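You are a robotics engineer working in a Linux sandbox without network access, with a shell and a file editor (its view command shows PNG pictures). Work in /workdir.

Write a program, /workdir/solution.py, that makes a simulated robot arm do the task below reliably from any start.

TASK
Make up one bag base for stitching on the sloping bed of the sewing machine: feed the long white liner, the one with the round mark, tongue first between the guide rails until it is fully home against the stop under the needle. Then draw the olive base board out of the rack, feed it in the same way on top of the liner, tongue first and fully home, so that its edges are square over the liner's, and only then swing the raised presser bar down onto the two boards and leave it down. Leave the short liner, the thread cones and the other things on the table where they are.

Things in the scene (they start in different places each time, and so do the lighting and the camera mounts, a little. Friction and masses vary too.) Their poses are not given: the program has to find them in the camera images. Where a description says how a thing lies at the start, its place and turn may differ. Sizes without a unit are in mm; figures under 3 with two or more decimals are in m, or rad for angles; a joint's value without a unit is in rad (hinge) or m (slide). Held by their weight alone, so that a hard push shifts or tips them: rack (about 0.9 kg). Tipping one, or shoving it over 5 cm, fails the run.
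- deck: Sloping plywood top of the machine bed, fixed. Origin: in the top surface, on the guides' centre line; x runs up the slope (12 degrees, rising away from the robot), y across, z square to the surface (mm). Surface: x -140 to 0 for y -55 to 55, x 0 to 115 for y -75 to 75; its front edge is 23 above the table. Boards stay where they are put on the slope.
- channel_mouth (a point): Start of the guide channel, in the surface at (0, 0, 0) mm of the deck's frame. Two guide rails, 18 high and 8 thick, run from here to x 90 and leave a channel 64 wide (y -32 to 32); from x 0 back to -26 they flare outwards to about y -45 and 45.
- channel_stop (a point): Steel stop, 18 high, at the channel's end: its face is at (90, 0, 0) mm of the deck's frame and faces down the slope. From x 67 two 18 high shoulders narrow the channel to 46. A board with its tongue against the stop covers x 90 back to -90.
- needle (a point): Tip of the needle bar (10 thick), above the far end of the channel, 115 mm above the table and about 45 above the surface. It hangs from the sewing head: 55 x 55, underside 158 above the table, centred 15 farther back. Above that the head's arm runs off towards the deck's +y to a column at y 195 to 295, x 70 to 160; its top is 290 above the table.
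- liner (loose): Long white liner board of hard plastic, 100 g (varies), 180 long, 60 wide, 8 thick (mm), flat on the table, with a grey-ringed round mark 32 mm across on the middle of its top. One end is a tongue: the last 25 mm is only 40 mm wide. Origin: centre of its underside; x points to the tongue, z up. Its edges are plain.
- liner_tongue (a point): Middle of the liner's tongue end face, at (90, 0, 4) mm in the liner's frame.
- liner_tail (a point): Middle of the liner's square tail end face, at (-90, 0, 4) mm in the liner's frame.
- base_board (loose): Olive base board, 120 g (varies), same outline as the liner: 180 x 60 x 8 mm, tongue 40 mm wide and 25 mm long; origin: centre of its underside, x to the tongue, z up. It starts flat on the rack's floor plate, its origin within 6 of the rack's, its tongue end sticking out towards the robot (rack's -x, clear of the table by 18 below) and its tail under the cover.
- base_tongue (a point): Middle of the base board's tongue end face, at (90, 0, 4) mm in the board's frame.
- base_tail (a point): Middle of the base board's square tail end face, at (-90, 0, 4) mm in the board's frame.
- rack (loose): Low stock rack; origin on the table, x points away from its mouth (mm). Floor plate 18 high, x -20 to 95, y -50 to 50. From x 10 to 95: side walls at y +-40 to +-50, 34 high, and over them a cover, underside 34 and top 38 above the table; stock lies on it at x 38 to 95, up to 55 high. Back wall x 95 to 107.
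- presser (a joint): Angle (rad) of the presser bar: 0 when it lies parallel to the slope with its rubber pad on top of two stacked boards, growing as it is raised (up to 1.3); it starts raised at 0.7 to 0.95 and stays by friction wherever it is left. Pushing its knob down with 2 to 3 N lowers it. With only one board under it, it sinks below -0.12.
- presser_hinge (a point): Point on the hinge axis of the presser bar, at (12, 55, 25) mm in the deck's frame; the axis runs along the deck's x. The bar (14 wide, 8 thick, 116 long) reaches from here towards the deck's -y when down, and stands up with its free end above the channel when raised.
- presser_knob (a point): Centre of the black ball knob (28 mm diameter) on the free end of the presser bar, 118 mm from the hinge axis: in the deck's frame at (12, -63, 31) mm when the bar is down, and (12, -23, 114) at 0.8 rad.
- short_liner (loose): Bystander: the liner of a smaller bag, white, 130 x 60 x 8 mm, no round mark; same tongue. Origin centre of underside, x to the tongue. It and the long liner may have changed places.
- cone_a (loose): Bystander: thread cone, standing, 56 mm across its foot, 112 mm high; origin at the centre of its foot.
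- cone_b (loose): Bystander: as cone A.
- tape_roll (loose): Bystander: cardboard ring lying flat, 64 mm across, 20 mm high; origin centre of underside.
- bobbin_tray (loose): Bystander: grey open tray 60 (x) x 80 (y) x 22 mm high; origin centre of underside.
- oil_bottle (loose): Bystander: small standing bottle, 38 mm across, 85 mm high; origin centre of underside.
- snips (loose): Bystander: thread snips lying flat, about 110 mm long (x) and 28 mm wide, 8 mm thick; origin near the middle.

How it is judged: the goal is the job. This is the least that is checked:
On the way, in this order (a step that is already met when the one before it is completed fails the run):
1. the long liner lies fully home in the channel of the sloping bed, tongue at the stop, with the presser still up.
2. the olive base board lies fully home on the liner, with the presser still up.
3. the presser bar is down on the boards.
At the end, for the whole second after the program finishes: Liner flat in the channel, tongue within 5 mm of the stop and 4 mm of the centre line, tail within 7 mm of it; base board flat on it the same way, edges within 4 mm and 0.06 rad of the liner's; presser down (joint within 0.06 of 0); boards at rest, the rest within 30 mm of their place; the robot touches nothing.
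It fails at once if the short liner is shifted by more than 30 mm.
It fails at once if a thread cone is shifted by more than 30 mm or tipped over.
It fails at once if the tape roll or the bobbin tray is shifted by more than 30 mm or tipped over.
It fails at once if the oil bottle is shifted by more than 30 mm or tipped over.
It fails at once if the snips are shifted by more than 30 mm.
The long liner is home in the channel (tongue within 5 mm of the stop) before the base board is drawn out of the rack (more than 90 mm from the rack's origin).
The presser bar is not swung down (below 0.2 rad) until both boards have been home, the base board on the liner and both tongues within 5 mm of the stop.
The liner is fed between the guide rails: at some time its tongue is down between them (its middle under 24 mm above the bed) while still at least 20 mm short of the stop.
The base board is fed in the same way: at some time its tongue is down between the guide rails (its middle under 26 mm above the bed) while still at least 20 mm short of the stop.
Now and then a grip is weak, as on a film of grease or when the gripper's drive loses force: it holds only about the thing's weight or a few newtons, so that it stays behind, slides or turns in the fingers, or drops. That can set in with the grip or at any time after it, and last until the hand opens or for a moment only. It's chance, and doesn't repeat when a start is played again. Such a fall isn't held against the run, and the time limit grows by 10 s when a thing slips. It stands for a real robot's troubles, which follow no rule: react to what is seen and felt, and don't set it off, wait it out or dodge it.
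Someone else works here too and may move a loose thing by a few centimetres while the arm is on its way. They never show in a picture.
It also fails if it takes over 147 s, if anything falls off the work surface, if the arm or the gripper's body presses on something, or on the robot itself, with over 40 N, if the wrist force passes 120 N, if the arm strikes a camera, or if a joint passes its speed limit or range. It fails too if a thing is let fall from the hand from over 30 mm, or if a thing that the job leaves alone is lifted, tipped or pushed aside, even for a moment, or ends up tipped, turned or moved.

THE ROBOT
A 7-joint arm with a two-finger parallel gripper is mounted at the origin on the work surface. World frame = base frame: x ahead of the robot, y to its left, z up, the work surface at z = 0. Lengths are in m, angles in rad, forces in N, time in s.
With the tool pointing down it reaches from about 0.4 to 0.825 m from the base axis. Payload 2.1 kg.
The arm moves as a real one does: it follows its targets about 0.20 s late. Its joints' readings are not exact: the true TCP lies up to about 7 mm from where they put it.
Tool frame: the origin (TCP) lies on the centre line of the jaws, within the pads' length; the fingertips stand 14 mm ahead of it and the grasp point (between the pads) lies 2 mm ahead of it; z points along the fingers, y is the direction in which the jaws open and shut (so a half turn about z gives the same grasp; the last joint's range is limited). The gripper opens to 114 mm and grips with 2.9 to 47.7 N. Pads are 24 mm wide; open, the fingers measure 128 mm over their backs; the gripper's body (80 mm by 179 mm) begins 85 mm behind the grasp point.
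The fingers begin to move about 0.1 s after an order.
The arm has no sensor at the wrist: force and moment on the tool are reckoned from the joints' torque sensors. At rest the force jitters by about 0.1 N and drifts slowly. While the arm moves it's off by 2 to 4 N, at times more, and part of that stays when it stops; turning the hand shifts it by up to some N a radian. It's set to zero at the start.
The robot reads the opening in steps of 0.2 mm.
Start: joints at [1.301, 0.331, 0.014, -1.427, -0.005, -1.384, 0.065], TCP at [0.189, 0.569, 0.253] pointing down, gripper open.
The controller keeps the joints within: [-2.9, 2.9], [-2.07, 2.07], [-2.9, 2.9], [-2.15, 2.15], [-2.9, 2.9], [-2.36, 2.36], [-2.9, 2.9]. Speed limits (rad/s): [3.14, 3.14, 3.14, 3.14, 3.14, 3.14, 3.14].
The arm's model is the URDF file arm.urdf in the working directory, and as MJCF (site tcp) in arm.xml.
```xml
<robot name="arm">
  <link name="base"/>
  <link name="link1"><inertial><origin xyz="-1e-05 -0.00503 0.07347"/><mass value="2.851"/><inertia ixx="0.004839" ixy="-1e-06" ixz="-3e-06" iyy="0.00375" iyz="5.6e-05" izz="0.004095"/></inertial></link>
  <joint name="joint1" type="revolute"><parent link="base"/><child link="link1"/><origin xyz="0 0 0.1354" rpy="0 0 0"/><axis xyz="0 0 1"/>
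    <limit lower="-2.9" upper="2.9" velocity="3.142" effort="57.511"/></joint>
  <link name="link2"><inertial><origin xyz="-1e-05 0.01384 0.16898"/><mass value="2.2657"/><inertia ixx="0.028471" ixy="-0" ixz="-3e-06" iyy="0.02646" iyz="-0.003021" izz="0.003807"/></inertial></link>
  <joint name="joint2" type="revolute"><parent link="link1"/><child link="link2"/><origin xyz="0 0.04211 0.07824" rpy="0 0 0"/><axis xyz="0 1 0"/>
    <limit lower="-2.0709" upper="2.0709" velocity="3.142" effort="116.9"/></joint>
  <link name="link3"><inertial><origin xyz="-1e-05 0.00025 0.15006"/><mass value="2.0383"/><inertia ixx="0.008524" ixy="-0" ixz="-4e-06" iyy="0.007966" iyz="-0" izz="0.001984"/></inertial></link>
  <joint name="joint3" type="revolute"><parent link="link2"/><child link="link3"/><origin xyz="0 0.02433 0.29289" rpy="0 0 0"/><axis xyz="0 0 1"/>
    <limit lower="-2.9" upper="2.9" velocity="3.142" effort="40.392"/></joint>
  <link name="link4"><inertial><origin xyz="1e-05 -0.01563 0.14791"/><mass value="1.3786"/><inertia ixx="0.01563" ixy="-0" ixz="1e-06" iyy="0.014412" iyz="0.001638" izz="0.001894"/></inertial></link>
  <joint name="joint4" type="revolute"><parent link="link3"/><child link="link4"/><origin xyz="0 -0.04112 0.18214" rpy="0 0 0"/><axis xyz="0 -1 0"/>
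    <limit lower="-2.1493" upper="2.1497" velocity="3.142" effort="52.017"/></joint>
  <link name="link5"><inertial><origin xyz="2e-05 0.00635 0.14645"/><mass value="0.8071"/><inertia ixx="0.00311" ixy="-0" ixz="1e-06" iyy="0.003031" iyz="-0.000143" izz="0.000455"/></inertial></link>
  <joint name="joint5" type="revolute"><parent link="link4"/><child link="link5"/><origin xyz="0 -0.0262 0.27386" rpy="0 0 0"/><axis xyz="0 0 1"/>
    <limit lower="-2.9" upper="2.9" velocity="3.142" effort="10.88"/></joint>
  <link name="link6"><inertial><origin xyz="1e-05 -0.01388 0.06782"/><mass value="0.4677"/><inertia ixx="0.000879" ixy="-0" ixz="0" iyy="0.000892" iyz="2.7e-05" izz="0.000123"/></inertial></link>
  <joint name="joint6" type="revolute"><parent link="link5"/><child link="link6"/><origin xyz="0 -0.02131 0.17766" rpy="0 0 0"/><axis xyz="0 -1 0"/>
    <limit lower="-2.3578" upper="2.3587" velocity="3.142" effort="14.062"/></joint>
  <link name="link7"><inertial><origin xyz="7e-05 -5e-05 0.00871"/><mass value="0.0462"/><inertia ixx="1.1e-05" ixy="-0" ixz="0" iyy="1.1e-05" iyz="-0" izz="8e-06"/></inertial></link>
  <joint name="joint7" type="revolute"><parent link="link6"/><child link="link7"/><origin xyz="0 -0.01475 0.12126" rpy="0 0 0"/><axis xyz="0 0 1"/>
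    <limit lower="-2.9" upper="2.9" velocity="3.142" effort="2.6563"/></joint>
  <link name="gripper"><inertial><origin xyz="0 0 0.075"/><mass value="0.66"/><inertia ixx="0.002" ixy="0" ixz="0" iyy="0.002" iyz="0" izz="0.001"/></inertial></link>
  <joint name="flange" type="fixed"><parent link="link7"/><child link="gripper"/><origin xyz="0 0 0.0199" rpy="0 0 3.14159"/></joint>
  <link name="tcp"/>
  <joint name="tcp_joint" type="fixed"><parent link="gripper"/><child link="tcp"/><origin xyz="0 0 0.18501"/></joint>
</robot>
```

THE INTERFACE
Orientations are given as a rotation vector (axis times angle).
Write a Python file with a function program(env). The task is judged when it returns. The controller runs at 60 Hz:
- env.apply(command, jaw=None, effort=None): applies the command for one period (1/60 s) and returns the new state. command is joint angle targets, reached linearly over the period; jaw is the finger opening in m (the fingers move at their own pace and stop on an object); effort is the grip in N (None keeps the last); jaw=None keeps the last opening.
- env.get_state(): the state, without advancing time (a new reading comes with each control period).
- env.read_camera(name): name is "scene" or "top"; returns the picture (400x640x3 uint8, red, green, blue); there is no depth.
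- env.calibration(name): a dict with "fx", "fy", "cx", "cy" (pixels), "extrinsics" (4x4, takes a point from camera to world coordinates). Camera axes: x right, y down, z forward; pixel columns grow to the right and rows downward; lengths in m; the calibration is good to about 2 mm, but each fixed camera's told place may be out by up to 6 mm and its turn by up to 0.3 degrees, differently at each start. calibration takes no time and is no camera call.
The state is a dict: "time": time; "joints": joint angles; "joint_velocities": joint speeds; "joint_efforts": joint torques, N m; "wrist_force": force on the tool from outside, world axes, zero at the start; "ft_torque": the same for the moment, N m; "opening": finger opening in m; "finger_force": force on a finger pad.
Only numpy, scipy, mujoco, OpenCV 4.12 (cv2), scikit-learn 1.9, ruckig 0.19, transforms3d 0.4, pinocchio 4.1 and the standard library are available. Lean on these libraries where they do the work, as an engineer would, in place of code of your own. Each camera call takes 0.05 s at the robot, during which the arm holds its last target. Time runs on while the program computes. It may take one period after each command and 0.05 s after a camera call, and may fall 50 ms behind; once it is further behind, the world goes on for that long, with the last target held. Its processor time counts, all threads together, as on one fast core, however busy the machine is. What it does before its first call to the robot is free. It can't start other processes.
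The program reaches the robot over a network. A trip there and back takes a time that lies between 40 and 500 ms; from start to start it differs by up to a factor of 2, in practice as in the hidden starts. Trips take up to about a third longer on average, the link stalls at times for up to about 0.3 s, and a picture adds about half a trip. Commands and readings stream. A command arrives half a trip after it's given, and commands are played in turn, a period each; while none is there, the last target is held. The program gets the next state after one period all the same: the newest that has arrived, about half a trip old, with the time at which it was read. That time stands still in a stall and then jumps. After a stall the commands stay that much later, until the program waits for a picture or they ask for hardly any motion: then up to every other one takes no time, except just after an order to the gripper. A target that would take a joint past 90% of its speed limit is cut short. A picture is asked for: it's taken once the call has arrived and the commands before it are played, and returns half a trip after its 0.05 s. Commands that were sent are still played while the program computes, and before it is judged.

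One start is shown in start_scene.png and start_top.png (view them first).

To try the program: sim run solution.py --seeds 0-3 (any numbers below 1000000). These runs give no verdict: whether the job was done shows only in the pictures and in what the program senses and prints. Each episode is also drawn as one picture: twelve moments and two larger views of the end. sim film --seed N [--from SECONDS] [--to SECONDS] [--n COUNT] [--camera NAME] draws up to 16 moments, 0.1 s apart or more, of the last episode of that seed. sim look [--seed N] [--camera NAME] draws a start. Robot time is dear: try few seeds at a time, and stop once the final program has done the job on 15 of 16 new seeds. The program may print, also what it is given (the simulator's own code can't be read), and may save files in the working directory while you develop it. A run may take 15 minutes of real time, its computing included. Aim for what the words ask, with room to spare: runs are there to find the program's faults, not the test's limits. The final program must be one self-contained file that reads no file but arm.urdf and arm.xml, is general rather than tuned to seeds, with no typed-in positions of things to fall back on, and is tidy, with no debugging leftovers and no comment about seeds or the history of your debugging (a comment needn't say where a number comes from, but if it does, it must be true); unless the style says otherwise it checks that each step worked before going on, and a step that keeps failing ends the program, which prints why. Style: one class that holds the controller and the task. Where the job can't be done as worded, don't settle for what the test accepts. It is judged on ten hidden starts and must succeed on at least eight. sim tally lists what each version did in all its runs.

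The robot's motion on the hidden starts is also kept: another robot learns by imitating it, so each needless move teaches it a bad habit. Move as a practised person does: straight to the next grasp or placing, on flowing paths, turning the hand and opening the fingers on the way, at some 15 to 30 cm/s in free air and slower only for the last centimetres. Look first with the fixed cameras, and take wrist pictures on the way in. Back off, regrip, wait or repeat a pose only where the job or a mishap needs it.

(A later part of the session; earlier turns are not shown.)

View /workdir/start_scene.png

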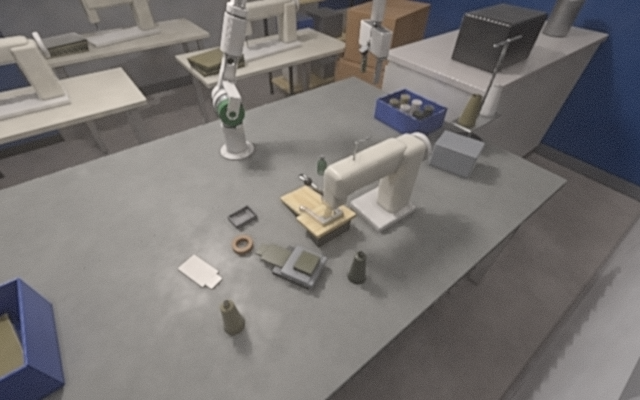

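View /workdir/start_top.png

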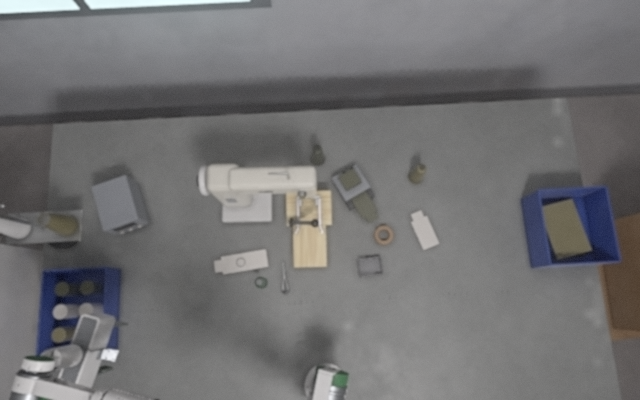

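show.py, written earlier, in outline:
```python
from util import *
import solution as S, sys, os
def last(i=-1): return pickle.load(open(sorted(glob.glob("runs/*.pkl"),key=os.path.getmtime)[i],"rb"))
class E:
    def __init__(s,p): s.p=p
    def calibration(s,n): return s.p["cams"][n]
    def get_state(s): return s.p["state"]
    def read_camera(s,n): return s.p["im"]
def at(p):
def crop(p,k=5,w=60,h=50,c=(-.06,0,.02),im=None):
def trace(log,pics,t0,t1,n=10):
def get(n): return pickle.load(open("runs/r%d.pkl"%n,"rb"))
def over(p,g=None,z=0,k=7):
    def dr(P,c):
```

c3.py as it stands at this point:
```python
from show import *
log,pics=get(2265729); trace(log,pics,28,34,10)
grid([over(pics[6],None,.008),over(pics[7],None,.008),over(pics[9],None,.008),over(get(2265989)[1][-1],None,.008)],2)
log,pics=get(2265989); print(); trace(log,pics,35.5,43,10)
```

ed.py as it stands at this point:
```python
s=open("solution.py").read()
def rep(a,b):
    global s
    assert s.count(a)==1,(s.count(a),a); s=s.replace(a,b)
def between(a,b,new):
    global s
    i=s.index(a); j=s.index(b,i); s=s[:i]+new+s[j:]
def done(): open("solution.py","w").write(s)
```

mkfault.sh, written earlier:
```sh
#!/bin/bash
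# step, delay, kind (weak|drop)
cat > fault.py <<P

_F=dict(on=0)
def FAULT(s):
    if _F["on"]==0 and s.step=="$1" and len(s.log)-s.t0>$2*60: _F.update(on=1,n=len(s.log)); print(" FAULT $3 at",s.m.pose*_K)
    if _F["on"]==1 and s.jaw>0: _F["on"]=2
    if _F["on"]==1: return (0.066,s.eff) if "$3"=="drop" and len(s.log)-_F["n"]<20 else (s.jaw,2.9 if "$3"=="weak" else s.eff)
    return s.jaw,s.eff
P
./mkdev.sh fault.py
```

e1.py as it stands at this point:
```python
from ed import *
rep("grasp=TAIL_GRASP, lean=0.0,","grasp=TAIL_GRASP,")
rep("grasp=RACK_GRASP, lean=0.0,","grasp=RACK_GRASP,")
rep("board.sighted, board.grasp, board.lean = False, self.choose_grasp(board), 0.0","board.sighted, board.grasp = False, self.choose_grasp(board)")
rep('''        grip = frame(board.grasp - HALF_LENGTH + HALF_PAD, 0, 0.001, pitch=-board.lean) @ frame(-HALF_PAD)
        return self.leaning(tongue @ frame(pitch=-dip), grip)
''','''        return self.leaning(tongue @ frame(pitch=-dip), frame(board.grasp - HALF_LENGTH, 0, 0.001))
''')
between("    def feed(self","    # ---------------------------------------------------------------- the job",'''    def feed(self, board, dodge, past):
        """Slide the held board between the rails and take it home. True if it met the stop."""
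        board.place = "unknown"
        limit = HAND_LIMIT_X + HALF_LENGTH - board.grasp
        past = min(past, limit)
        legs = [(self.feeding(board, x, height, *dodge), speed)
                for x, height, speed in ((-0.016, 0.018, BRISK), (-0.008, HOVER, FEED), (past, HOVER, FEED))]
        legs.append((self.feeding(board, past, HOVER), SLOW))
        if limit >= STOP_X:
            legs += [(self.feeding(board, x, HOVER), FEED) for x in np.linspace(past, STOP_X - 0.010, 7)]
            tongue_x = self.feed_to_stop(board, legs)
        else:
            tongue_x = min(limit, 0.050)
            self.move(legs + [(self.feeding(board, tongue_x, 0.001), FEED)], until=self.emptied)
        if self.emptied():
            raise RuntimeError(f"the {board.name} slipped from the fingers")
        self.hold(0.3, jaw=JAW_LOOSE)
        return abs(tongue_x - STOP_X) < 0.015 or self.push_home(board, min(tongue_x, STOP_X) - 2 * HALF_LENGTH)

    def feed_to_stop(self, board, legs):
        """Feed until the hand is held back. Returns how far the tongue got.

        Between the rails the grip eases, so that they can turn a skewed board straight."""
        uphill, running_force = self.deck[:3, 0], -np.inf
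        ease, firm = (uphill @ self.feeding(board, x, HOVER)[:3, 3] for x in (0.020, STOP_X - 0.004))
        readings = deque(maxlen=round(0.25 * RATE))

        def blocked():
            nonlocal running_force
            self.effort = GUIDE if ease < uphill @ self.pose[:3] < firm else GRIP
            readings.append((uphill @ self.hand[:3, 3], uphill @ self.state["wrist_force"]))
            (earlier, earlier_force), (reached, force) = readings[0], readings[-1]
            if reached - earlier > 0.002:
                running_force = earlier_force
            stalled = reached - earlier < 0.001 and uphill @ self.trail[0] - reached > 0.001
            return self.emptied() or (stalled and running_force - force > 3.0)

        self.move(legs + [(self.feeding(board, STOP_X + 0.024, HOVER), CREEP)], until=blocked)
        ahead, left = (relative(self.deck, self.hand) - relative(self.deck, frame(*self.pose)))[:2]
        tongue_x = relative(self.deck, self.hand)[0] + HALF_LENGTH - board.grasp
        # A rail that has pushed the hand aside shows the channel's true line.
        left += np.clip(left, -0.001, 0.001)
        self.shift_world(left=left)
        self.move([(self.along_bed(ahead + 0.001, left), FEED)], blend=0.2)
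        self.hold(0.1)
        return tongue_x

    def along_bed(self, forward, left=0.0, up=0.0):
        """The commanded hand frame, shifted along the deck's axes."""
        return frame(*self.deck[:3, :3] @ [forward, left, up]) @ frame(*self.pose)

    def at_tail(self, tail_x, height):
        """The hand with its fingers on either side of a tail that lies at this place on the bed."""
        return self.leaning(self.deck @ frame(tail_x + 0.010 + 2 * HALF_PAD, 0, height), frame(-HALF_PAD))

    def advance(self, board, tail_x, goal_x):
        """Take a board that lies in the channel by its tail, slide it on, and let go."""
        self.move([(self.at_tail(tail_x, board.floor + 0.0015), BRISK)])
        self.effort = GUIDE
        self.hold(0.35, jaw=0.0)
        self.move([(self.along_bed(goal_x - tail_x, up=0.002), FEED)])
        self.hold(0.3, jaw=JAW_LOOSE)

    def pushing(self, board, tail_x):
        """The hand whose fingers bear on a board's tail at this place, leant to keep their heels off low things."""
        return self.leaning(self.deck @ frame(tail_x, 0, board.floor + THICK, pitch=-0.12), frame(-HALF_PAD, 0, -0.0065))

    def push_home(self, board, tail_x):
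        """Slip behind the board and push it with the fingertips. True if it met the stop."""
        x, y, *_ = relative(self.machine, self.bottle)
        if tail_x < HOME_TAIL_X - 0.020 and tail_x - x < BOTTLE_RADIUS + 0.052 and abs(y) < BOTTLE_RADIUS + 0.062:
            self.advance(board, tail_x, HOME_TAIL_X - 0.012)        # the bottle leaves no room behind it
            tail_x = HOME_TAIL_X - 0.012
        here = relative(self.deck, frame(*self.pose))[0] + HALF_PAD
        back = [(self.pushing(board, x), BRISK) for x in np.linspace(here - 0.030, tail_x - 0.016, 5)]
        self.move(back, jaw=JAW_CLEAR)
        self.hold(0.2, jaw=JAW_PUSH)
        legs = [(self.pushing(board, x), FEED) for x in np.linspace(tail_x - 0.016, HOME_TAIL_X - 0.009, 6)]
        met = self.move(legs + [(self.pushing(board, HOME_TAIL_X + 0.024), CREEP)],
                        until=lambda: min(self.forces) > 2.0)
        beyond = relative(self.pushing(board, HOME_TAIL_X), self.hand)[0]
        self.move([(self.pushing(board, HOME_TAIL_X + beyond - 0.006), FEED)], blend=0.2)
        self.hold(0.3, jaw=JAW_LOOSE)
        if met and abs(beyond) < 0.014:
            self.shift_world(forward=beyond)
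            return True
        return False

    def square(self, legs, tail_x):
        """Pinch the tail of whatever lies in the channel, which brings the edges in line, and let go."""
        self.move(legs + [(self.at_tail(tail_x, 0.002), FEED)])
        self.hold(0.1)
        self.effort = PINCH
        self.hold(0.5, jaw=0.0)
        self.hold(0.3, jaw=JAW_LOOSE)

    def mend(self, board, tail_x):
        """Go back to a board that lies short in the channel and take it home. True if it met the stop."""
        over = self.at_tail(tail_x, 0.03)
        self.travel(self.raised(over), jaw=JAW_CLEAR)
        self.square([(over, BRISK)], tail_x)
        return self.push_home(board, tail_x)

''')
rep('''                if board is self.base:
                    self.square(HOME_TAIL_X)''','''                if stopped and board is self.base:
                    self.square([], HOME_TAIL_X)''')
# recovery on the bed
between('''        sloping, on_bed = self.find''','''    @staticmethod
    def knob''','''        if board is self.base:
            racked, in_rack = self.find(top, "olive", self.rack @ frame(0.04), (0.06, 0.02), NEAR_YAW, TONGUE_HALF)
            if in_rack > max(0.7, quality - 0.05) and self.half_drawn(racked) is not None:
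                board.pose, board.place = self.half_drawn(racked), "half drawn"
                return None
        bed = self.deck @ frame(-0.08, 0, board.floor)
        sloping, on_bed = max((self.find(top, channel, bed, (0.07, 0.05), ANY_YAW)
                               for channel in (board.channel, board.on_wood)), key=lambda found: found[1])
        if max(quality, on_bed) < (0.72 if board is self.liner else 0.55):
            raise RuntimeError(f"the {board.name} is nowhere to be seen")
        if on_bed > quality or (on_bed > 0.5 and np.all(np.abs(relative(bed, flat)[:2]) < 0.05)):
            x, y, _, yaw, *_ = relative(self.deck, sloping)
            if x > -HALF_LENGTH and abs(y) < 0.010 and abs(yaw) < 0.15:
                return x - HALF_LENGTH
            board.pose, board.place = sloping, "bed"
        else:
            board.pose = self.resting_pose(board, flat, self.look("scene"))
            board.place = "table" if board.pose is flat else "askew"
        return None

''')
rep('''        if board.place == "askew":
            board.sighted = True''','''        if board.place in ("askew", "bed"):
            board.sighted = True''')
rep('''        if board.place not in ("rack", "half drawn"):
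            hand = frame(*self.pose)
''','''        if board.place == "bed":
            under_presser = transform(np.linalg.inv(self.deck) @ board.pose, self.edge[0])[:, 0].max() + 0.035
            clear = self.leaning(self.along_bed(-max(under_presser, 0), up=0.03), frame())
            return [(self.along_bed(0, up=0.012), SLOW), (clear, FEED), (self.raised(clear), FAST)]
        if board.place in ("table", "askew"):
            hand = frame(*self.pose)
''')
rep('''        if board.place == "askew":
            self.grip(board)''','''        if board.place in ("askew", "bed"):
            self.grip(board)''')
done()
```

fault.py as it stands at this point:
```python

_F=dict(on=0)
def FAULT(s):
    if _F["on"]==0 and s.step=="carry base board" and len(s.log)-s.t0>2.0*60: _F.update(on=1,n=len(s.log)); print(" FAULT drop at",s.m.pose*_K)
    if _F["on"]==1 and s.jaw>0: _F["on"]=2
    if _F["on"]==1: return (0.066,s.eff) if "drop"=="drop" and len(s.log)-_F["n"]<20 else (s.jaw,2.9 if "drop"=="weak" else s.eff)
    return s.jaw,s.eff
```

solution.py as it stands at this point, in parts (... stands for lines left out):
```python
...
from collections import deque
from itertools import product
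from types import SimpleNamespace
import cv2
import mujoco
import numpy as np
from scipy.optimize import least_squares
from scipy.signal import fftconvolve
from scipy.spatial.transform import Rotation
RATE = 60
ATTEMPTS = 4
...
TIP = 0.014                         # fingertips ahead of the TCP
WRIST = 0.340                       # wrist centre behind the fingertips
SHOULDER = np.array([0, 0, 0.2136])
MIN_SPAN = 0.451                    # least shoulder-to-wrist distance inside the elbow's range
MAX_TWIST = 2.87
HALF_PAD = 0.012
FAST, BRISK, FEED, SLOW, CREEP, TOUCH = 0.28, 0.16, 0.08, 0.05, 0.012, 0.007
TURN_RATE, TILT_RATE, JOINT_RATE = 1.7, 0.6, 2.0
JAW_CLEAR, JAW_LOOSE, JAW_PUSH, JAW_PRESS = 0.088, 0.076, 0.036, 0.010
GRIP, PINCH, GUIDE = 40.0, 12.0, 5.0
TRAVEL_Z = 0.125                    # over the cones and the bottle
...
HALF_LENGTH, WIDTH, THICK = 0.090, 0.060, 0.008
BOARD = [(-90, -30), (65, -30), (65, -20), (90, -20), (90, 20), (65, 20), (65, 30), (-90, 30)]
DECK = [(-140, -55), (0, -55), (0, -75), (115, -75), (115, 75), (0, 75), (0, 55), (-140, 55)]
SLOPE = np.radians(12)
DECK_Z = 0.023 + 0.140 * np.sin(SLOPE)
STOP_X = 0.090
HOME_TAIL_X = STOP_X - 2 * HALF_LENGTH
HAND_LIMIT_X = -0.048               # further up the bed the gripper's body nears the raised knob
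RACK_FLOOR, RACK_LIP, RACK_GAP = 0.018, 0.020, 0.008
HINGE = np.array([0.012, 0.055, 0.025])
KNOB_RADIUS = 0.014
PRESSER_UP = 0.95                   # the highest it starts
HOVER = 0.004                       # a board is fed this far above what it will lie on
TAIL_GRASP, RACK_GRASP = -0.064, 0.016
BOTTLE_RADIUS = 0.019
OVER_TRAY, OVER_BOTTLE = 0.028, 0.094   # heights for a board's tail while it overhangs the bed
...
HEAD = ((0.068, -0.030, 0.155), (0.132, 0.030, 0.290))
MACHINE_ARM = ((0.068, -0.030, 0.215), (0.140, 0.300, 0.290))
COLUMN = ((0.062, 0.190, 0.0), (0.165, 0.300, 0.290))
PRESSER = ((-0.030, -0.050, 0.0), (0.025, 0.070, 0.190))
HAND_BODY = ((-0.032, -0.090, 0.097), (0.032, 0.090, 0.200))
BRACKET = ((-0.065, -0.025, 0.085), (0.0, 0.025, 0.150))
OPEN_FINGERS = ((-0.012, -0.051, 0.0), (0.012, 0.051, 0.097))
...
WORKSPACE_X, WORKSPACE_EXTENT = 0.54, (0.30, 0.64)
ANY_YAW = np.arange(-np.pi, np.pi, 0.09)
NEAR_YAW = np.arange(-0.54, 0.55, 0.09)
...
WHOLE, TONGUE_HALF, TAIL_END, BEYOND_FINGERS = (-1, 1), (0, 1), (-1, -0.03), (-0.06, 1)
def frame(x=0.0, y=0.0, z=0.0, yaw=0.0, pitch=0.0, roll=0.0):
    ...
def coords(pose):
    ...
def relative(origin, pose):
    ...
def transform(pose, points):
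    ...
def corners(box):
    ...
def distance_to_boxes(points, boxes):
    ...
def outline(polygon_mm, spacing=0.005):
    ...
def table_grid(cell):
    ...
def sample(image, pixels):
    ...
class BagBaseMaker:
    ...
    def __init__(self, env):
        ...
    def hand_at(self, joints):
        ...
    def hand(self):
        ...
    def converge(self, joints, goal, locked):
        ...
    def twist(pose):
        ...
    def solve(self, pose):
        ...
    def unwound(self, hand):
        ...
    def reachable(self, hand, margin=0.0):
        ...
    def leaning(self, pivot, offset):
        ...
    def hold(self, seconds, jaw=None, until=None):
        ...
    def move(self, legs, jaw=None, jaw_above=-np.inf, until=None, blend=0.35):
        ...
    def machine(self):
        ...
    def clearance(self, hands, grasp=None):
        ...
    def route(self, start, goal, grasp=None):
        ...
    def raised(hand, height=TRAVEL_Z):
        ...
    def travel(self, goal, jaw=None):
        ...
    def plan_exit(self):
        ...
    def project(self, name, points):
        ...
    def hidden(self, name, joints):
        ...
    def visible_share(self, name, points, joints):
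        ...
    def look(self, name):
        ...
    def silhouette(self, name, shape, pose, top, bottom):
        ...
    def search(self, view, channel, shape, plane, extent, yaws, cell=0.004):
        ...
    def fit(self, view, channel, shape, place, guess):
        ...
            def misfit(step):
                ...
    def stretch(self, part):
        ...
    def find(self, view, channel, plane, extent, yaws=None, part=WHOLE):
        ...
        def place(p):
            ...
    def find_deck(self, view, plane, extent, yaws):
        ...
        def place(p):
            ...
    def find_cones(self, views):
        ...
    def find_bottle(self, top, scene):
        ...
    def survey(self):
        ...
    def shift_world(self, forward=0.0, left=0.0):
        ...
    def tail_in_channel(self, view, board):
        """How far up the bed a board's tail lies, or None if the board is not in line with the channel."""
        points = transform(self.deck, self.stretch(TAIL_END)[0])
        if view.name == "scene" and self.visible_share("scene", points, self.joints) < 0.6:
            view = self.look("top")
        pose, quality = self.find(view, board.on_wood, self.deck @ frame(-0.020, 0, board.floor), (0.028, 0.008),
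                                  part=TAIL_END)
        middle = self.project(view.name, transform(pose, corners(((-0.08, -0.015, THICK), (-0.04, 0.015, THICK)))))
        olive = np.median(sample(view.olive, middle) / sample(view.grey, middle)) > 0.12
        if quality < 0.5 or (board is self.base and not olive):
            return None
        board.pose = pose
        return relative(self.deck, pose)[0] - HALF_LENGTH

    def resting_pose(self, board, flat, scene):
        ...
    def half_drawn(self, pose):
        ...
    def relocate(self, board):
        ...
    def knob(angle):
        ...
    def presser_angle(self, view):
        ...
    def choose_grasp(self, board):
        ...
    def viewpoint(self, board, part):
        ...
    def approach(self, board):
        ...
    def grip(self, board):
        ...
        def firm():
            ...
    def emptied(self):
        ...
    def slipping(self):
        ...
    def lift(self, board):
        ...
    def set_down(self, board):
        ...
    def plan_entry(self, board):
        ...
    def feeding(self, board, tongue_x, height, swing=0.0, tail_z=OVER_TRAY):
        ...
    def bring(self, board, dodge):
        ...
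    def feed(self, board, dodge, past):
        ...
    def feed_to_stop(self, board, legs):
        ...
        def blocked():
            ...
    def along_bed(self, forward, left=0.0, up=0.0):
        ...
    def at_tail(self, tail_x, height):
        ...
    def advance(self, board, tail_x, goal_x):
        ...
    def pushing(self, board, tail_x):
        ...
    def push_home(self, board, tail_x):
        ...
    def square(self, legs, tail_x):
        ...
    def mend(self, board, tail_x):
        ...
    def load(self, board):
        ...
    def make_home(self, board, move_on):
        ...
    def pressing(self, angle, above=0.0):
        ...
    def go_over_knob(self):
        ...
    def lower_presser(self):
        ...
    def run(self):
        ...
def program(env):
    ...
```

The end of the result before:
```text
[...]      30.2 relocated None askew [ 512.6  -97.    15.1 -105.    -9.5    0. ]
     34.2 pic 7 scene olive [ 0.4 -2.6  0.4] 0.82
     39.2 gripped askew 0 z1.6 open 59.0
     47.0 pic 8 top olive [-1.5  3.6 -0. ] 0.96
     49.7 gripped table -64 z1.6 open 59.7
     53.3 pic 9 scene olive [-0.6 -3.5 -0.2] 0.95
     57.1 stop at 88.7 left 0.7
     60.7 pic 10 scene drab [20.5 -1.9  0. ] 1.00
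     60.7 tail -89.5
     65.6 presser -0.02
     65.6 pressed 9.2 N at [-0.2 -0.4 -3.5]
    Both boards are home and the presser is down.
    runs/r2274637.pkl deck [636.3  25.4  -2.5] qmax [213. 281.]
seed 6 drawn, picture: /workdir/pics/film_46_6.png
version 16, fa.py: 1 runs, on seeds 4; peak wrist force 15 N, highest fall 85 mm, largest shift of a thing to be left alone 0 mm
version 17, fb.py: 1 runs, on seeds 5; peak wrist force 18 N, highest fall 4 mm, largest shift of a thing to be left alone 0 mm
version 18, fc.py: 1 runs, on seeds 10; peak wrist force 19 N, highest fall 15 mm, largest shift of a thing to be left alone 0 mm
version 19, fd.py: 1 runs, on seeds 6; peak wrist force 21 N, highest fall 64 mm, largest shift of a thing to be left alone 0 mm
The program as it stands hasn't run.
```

```bash
cd /workdir && cat > c3.py <<'E'
from show import *
grid([over(get(2273358)[1][4],None,0),over(get(2272369)[1][-1],None,.008),over(get(2272369)[1][9],-.038),over(get(2274637)[1][-1],None,.008),over(get(2271222)[1][8],.016),over(get(2271222)[1][-1],None,.008)],3)
for n,idx in ((2273358,[4,5,6]),(2272369,[4,5,12]),(2274637,[4,5,10]),(2271222,[3,7,9]),(2265729,[4,6,7]),(2265989,[5,7]),(2270291,[5,7]),(2269202,[4,6]),(2260502,[4,6])):
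    log,pics=get(n)
    for i in idx:
        p=pics[i]; m=at(p); v=m.look(p["name"]); out=[]
        for b in (m.liner,m.base):
            pose,q=m.find(v,b.on_wood,m.deck@S.frame(-.02,0,b.floor),(.028,.008),part=S.TAIL_END)
            P=lambda x0,x1:m.project(v.name,S.transform(pose,S.corners(((x0,-.018,.008),(x1,.018,.008)))))
            im=getattr(v,b.on_wood); out.append("%s x%.0f q%.2f c%.1f y%.2f/%.2f"%(b.name,S.relative(m.deck,pose)[0]*1e3-90,q,np.median(S.sample(im,P(-.08,-.07)))-np.median(S.sample(im,P(-.11,-.1))),*[np.median(S.sample(v.yellow/v.grey,P(*a))) for a in((-.08,-.07),(-.11,-.1))]))
        print(n,i,p["name"],out)
E
python c3.py
```

View /workdir/pics/a.png

```text
2273358 4 top ['liner x-117 q0.72 c3.7 y0.03/0.03', 'base board x-123 q0.33 c-1.2 y0.04/0.03']
2273358 5 scene ['liner x-122 q0.75 c1.1 y0.03/0.02', 'base board x-85 q0.39 c0.3 y0.03/0.03']
2273358 6 scene ['liner x-126 q0.75 c1.2 y0.03/0.02', 'base board x-89 q0.44 c0.3 y0.03/0.03']
2272369 4 scene ['liner x-91 q1.00 c30.9 y0.03/0.25', 'base board x-92 q0.81 c4.1 y0.10/0.23']
2272369 5 top ['liner x-91 q1.00 c33.0 y0.03/0.25', 'base board x-99 q0.67 c5.6 y0.08/0.26']
2272369 12 scene ['liner x-82 q0.69 c-4.9 y0.21/0.26', 'base board x-87 q0.97 c23.6 y0.24/0.24']
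2274637 4 scene ['liner x-92 q0.94 c24.3 y0.02/0.19', 'base board x-93 q0.53 c1.4 y0.07/0.19']
2274637 5 top ['liner x-90 q1.00 c27.4 y0.02/0.20', 'base board x-99 q0.56 c3.0 y0.07/0.21']
2274637 10 scene ['liner x-84 q0.61 c-3.0 y0.13/0.19', 'base board x-90 q1.00 c17.6 y0.13/0.19']
2271222 3 top ['liner x-139 q0.33 c-5.4 y0.25/0.03', 'base board x-114 q0.00 c-2.3 y0.26/0.23']
2271222 7 scene ['liner x-90 q0.97 c20.8 y0.05/0.22', 'base board x-89 q0.78 c2.2 y0.11/0.22']
2271222 9 scene ['liner x-81 q0.78 c-0.6 y0.19/0.26', 'base board x-87 q1.00 c18.3 y0.25/0.21']
2265729 4 scene ['liner x-91 q0.85 c24.0 y0.03/0.18', 'base board x-91 q0.40 c-2.8 y0.07/0.16']
2265729 6 scene ['liner x-114 q0.42 c4.4 y0.12/0.12', 'base board x-148 q0.19 c4.9 y0.11/0.06']
2265729 7 top ['liner x-118 q0.33 c-0.3 y0.16/0.14', 'base board x-82 q0.33 c0.2 y0.16/0.15']
2265989 5 scene ['liner x-88 q0.97 c22.3 y0.09/0.24', 'base board x-89 q0.36 c0.8 y0.15/0.21']
2265989 7 scene ['liner x-77 q0.50 c1.6 y0.18/0.25', 'base board x-85 q1.00 c19.7 y0.24/0.21']
2270291 5 scene ['liner x-89 q1.00 c26.1 y0.04/0.16', 'base board x-94 q0.00 c-11.5 y0.08/0.08']
2270291 7 scene ['liner x-78 q0.75 c0.9 y0.21/0.27', 'base board x-85 q1.00 c20.1 y0.32/0.21']
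2269202 4 scene ['liner x-92 q1.00 c18.3 y0.09/0.25', 'base board x-94 q0.58 c2.6 y0.17/0.23']
2269202 6 scene ['liner x-81 q0.53 c-4.0 y0.25/0.29', 'base board x-87 q1.00 c22.8 y0.32/0.24']
2260502 4 scene ['liner x-89 q1.00 c23.8 y0.03/0.22', 'base board x-88 q0.56 c5.1 y0.06/0.22']
2260502 6 scene ['liner x-82 q0.61 c-6.3 y0.20/0.24', 'base board x-86 q0.78 c22.7 y0.21/0.21']
```

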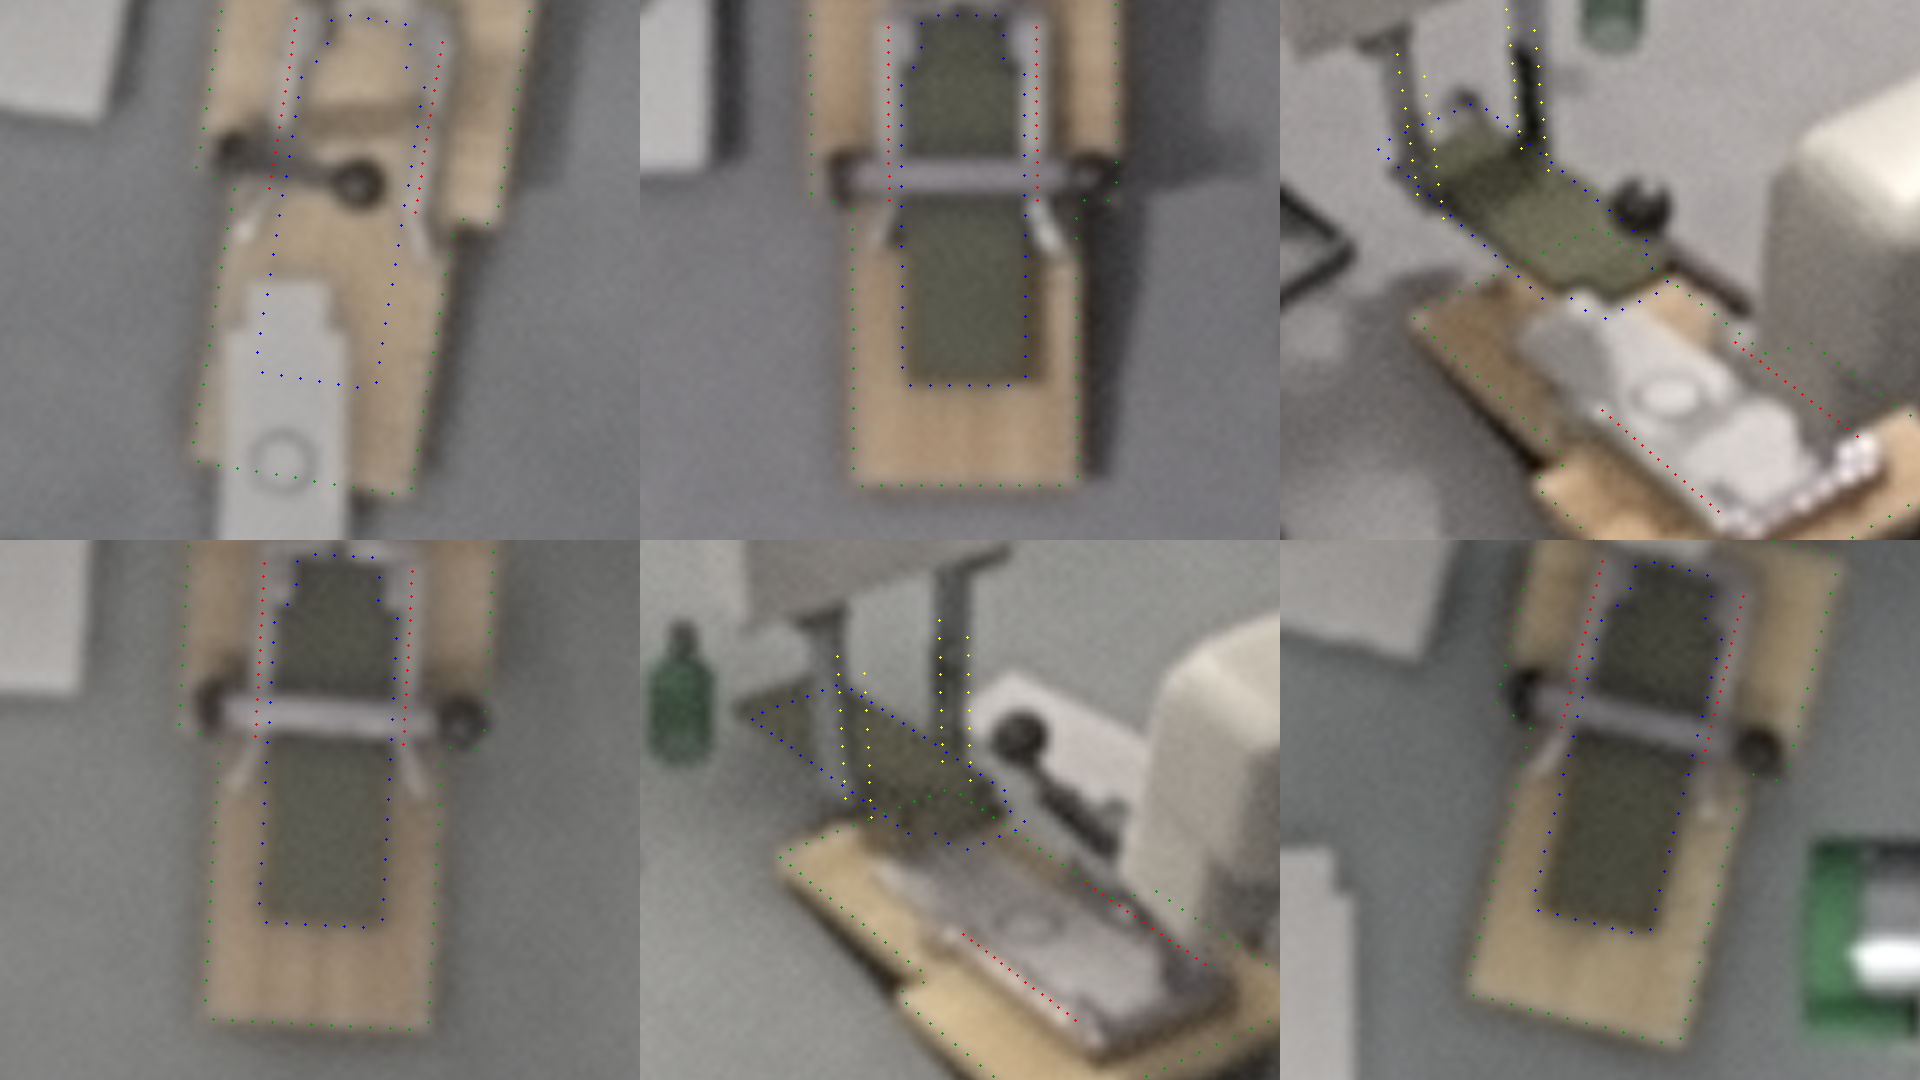

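```bash
cd /workdir && cat > e1.py <<'E'
from ed import *
between("        middle = self.project(view.name, transform(pose, corners(((-0.08","            return None\n        board.pose = pose",'''        on, behind = (self.project(view.name, transform(pose, corners(((x, -0.018, THICK), (x + 0.010, 0.018, THICK)))))
                      for x in (-0.080, -0.110))
        step = np.median(sample(getattr(view, board.on_wood), on) - sample(getattr(view, board.on_wood), behind))
        olive = np.median(sample(view.olive, on) / sample(view.grey, on)) > 0.12
        if quality < 0.5 or step < 8 or (board is self.base and not olive):
''')
rep('''How far up the bed a board's tail lies, or None if the board is not in line with the channel.''','''How far up the bed a board's tail lies, or None if it is not on the bed and in line with the channel.''')
rep("tongue_x = min(limit, 0.050)","tongue_x = np.clip(limit, 0.015, 0.050)     # far enough for it not to tip when let go")
rep('''until=blocked)
''','''until=blocked)
        if self.emptied():
            return None
''')
done()
E
python e1.py; python - <<'E'
from show import *
for n,i,b in ((2272369,12,1),(2274637,10,1),(2271222,9,1),(2265989,7,1),(2270291,7,1),(2269202,6,1),(2260502,6,1),(2272369,5,1),(2274637,5,1),(2273358,4,0),(2272369,4,0),(2269202,4,0)):
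    p=get(n)[1][i]; m=at(p); m.presser=.85; v=m.look(p["name"]); B=(m.liner,m.base)[b]; t=m.tail_in_channel(v,B)
    o=None
    if t is not None:
        on=m.project(v.name,S.transform(B.pose,S.corners(((-.08,-.018,.008),(-.07,.018,.008))))); o=np.median(S.sample(v.olive,on)/S.sample(v.grey,on))
    print(n,i,b,t,o)
E
./mkfault.sh "feed liner" 0.0 drop; cp dev.py fa.py; ./mkfault.sh "feed base board" 0.0 drop; cp dev.py fb.py;  ./mkfault.sh "carry base board" 1.7 weak; cp dev.py fc.py; (sim run fa.py --seeds 10 > a.txt; sim run fb.py --seeds 0 > b.txt; sim run fc.py --seeds 2 > c.txt); cat a.txt b.txt c.txt | grep -v "bottle\|1 run"; sim tally | tail -4
```

```text
2272369 12 1 -0.08676456149578074 0.38707668
2274637 10 1 -0.08953420806918824 0.1701495
2271222 9 1 -0.08714174283099621 0.3257475
2265989 7 1 -0.08479755295343186 0.33564824
2270291 7 1 -0.08539337445517739 0.38286847
2269202 6 1 -0.08725790937042069 0.46504048
2260502 6 1 -0.08646774512797109 0.3470006
2272369 5 1 None None
2274637 5 1 None None
2273358 4 0 None None
2272369 4 0 -0.09074294730753421 0.03396478
2269202 4 0 -0.09201715372778499 0.11404333
seed 10: stopped at 16.35 s: the program stopped with an error, or used up its computing time (16.35 s, 0.14 s of it while the program computed)
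  peaks (forces smoothed over 0.04 s; joint_speed as a share of its limit): {'wrist_N': 18.47, 'joint_speed': 0.56}
  printed:
    Traceback (most recent call last):
      File "/workdir/fa.py", line 1016, in program
        r.m.run(); m=r.m; t=m.state["time"]; D0=r.pics[2]; m.presser=0; m.travel(m.raised(m.deck@frame(-.1,-.25,.15),.2)); m.hold(.2); v=m.look("top")
        ~~~~~~~^^
      File "/workdir/fa.py", line 958, in run
        self.make_home(self.liner, lambda: self.approach(self.base))
        ~~~~~~~~~~~~~~^^^^^^^^^^^^^^^^^^^^^^^^^^^^^^^^^^^^^^^^^^^^^^
      File "/workdir/fa.py", line 909, in make_home
        stopped = self.load(board) if tail_x is None else self.mend(board, tail_x)
                  ~~~~~~~~~^^^^^^^
      File "/workdir/fa.py", line 900, in load
        return self.feed(board, dodge, past)
               ~~~~~~~~~^^^^^^^^^^^^^^^^^^^^
      File "/workdir/fa.py", line 1003, in feed
        s.env.step="feed "+b.name; s.env.t0=len(s.env.log); r=super().feed(b,*a); s.env.step=""; return r
                                                              ~~~~~~~~~~~~^^^^^^
      File "/workdir/fa.py", line 792, in feed
        tongue_x = self.feed_to_stop(board, legs)
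      File "/workdir/fa.py", line 1001, in feed_to_stop
        d=s.deck.copy(); r=super().feed_to_stop(b,l); s.p("stop at %.1f left %.1f"%(r*1e3,relative(d,s.deck)[1]*1e3)); return r
                                                                                    ~^~~~
    TypeError: unsupported operand type(s) for *: 'NoneType' and 'float'
     1.3 presser 0.88
     1.3 pic 1 top white [-153.7 -417.1  107.9] 1.00
     1.3 pic 1 top olive [  59.1 -199.9 -171.2] 1.00
     6.8 pic 2 scene white [-3.7 -0.7 -0. ] 1.00
     10.4 gripped table -64 z1.5 open 60.4
     15.0 pic 3 scene white [-4.3 13.7  2.3] 0.91
     FAULT drop at [393.4  97.3  74.5  -7.9   0.4   0. ]
    runs/r2275470.pkl deck [573.4  61.   -7.9] qmax [214. 267.]
seed 10 drawn, picture: /workdir/pics/film_47_10.png
seed 0: ran (41.26 s, 0.31 s of it while the program computed)
  peaks (forces smoothed over 0.04 s; joint_speed as a share of its limit): {'wrist_N': 33.87, 'joint_speed': 0.56}
  printed:
     1.4 presser 0.78
     1.4 pic 1 top white [ 29.5 265.  -88.6] 1.00
     1.4 pic 1 top olive [  33.2 -261.4  177.1] 0.91
     4.7 pic 2 top white [ 0.6  0.  -0. ] 1.00
     8.3 gripped table -64 z1.6 open 59.7
     12.1 pic 3 scene white [ 6.5 11.7  0.7] 0.89
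     16.1 stop at 91.2 left 0.0
     20.0 pic 4 scene olive [-0.8  2.9  0.7] 0.95
     20.0 pic 4 scene pale [19.7 -2.1 -0. ] 0.82
     20.0 tail -90.3
     22.1 gripped rack 16 z1.6 open 59.5
     26.9 pic 5 scene olive [-11.9  -5.4   4.3] 0.81
     FAULT drop at [463.4  16.2  70.7 -11.2   9.8  -0. ]
     31.2 push from -160 False -0.0
     33.3 pic 6 scene drab [15.4 -3.6 -0. ] 0.56
     33.3 tail None
    The base board is not home yet.
     37.2 pic 7 top drab [ 8.1 -1.9 -0. ] 0.61
     37.2 tail None
     37.2 pic 7 top olive [-185.2  -11.3   37.3] 0.97
     37.2 pic 7 top olive [25.2 29.4  9.2] 0.18
     37.2 pic 7 top olive [-72.6   1.2  35.8] 0.36
     37.2 pic 7 top drab [ -7.8 -47.3 -10.4] 0.55
     38.2 relocated None askew [353.8 -11.4  20.   37.3   0.    0. ]
    Trying again: the base board lies too close to the arm's base.
    Trying again: the base board lies too close to the arm's base.
    Trying again: the base board lies too close to the arm's base.
    Stopped: the base board would not go home in 4 tries
    runs/r2276213.pkl deck [571.3  -5.2 -11.2] qmax [214. 275.]
seed 0 drawn, picture: /workdir/pics/film_48_0.png
seed 2: ran (60.67 s, 0.28 s of it while the program computed)
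  peaks (forces smoothed over 0.04 s; joint_speed as a share of its limit): {'wrist_N': 17.13, 'joint_speed': 0.58}; upsets: ['liner was moved 19 mm at 3.0 s']
  printed:
     0.9 presser 0.84
     0.9 pic 1 top white [ -1.4 360.5 146.6] 1.00
     0.9 pic 1 top olive [  33.2 -252.8  145.8] 0.95
     3.7 pic 2 top white [-19.   -1.5   0.1] 1.00
     7.3 gripped table -64 z1.7 open 60.0
     11.2 pic 3 scene white [-2.8 10.   1.5] 1.00
     15.0 stop at 89.7 left -1.1
     18.9 pic 4 scene olive [-1.2  0.8 -4.5] 0.98
     18.9 pic 4 scene pale [18.4 -0.4 -0. ] 1.00
     18.9 tail -91.6
     20.8 gripped rack 16 z1.7 open 59.7
     FAULT weak at [ 455.  -102.6  124.6  107.3   -0.     0. ]
    Trying again: the grip on the base board gave way.
     30.2 pic 5 top olive [ 15.2 -35.8  -1.4] 0.97
     32.5 gripped table -64 z1.7 open 59.5
    Trying again: the base board slipped from the fingers.
     35.2 pic 6 top olive [26.3 -8.2 -0.3] 0.59
    Trying again: the base board is not where it was.
     38.0 pic 7 top drab [13.  -8.1 -0. ] 0.72
     38.0 tail None
     38.0 pic 7 top olive [ -0.5 298.9 -36. ] 0.99
     38.0 pic 7 top olive [-8.  12.  30.9] 0.00
     38.0 pic 7 top olive [-28.9 -36.7 -89.5] 0.39
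     38.0 pic 7 top drab [ 71.3 -18.2  -9.7] 0.42
     38.6 relocated None table [539.5 298.9   0.  -36.    0.    0. ]
     41.0 pic 9 top olive [-0.5 -0.3  0.7] 0.97
     43.1 gripped table -64 z1.7 open 59.5
     46.0 pic 10 scene olive [-6.2  0.7  1.1] 0.88
     49.4 stop at 84.3 left 0.6
     52.8 pic 11 scene drab [22.  -3.3 -0. ] 0.92
     52.8 tail -88.0
     57.2 presser -0.08
     57.2 pressed 7.3 N at [-0.1  0.4 -3.5]
    Both boards are home and the presser is down.
    FINAL t=57.2 tail x -91.0 y -4.6 q 0.56 presser -0.00
    runs/r2277284.pkl deck [614.9 134.1  -9.2] qmax [214. 283.]
seed 2 drawn, picture: /workdir/pics/film_49_2.png
version 20, fa.py: 1 runs, on seeds 10; peak wrist force 18 N, highest fall 15 mm, largest shift of a thing to be left alone 0 mm
version 21, fb.py: 1 runs, on seeds 0; peak wrist force 34 N, highest fall 10 mm, largest shift of a thing to be left alone 12 mm
version 22, fc.py: 1 runs, on seeds 2; peak wrist force 17 N, highest fall 3 mm, largest shift of a thing to be left alone 0 mm
The program as it stands hasn't run.
```

```bash
cd /workdir && cat > c3.py <<'E'
from show import *
log,pics=get(2276213); trace(log,pics,27,32.5,12)
def fin(n):
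    p=get(n)[1][-1]; m=at(p); m.presser=0; v=m.look("top"); x,y,yaw=m.find_deck(v,m.deck,(.02,.02),[0]); D=S.frame(x,y,S.DECK_Z,yaw,S.SLOPE)
    X,Y=np.meshgrid(np.arange(.11,-.15,-.0005),np.arange(.08,-.08,-.0005),indexing="ij")
    uv=m.project("top",S.transform(D,np.stack([X,Y,0*X+.016],-1))).astype(np.float32); o=cv2.remap(p["im"],uv[...,0],uv[...,1],cv2.INTER_CUBIC)
    o[::4,100]=o[::4,220]=o[400,::4]=o[40,::4]=255,0,0; cv2.putText(o,str(n),(5,20),0,.6,(255,255,0),2); return o
grid([fin(n) for n in (2277284,2272369,2260502,2265989,2271222,2269202,2270291,2274637,2249478,2249496,2249680,2260543)],6)
E
python c3.py
```

View /workdir/pics/a.png

```text
27.24 [-91.3   0.   31.9  -0.   -0.9] [-103.9    0.2   41.1    0.    -2.2] [ 3.  -4.5 -1.2] 59.2 40.0 0.00
27.40 [-77.3  -0.   17.6  -0.   -0.7] [-103.8    0.2   41.1    0.    -2.2] [ 3.1 -4.6 -1.4] 59.2 40.0 0.00
27.57 [-63.5  -0.   12.4   0.   -0.6] [-103.8    0.2   41.1    0.    -2.2] [ 3.1 -4.6 -1.2] 59.2 40.0 0.00
27.80 [-50.   -0.   10.4   0.   -0.2] [-101.5    0.6   39.3    0.1   -1.9] [ 2.2 -4.7  0.6] 65.8 0.0 0.13
28.03 [-48.    0.   10.1  -0.   -0.1] [-88.3   0.4  25.9   0.1  -1. ] [ 2.2 -3.4  1. ] 61.4 0.0 0.21
28.23 [-48.    0.   10.1  -0.   -0.1] [-74.7  -0.2  16.9  -0.2  -1. ] [-2.1 -4.4 15.9] 35.9 8.2 0.18
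28.35 [-50.1   0.   10.2  -0.   -0.6] [-63.5  -1.6  16.3  -0.6  -0.6] [-0.7 -3.8 22.2] 20.2 11.2 0.16
28.42 [-74.1  -0.   10.8   0.   -5.3] [-57.8  -2.9  16.   -0.8  -0.4] [-2.  -3.6 24.2] 11.4 12.2 0.14
28.77 [-105.9   -0.    11.     0.    -7.1] [-45.1   3.1  15.6  -0.5   0.2] [-3.3  1.4 27.7] 11.7 14.0 0.07
29.02 [-137.9   -0.    11.6   -0.    -9.5] [-40.3   5.5  15.7  -0.4   0.8] [ 1.2  1.9 21.3] 45.2 10.7 0.01
29.23 [-169.8   -0.    12.8    0.   -14.9] [-39.8  15.3  16.3  -0.4   0.9] [-1.8 11.8 26.4] 73.1 13.6 0.06
29.38 [-188.8   -0.    13.6   -0.   -18.3] [-42.2  18.3  16.6   0.7   0.2] [ 3.6  9.7 19.3] 86.9 10.1 0.89
29.64 [-189.4    0.    13.6   -0.   -18.4] [-83.   -6.   10.7  -0.1  -5.8] [ 6.  -5.5  1.6] 88.1 2.3 0.25
29.80 [-189.    -0.    13.6    0.   -18.4] [-110.1   -5.1   10.6   -0.3   -7.4] [ 5.6 -4.1  3.7] 88.1 2.4 0.25
30.03 [-183.1   -0.    13.4    0.   -17.3] [-148.4    2.4   11.8    0.3  -11.4] [ 6.5 -4.   2.8] 88.1 2.1 0.26
30.15 [-167.2   -0.    12.7    0.   -14.5] [-163.8    4.8   13.1    0.5  -13.9] [ 6.1 -2.5  3.9] 88.1 2.5 0.36
30.37 [-151.2   -0.    12.1   -0.   -11.7] [-184.5    5.    13.6    0.6  -17.4] [ 7.7 -1.9  0.6] 87.0 1.8 0.16
30.58 [-135.2   -0.    11.4   -0.    -8.9] [-188.5   -2.9   13.8   -0.1  -18.2] [ 6.4 -5.2  3.5] 61.2 2.7 0.03
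30.82 [-124.1    0.    11.     0.    -6.9] [-187.9   -1.5   13.3   -0.3  -18.1] [ 4.6 -3.7  2.4] 36.9 1.6 0.04
31.04 [-124.    -0.    11.     0.    -6.9] [-175.5    3.9   11.4    0.1  -15.8] [ 2.8 -3.  -0.9] 36.0 0.4 0.24
31.22 [-124.     0.    11.2    0.    -6.9] [-162.2    1.1   11.8   -0.2  -13.6] [ 2.5 -3.5 -2.1] 36.0 0.0 0.24
31.36 [-121.7   -0.    27.3    0.    -6.8] [-147.9    1.    11.5   -0.2  -11.2] [ 2.4 -3.2 -1.1] 36.0 0.0 0.16
31.63 [-102.9   -0.7   67.1   -0.    -5.2] [-129.2   -0.2   11.3   -0.1   -7.8] [ 2.  -3.5  0.2] 36.0 0.0 0.13
31.82 [-72.2  -2.  113.8  -0.   -2.3] [-125.    -0.    11.1   -0.    -7.1] [ 2.5 -3.4 -0.1] 51.7 0.0 0.03
32.03 [-34.6  -3.  148.   -0.   -0.2] [-124.2    0.    11.1   -0.    -6.9] [ 3.  -3.2 -0.5] 74.8 0.0 0.01
32.23 [  7.8  -3.1 150.5   0.    0. ] [-125.9   -1.3   18.4   -0.    -7.1] [ 2.7 -3.  -2. ] 76.0 0.0 0.24
```

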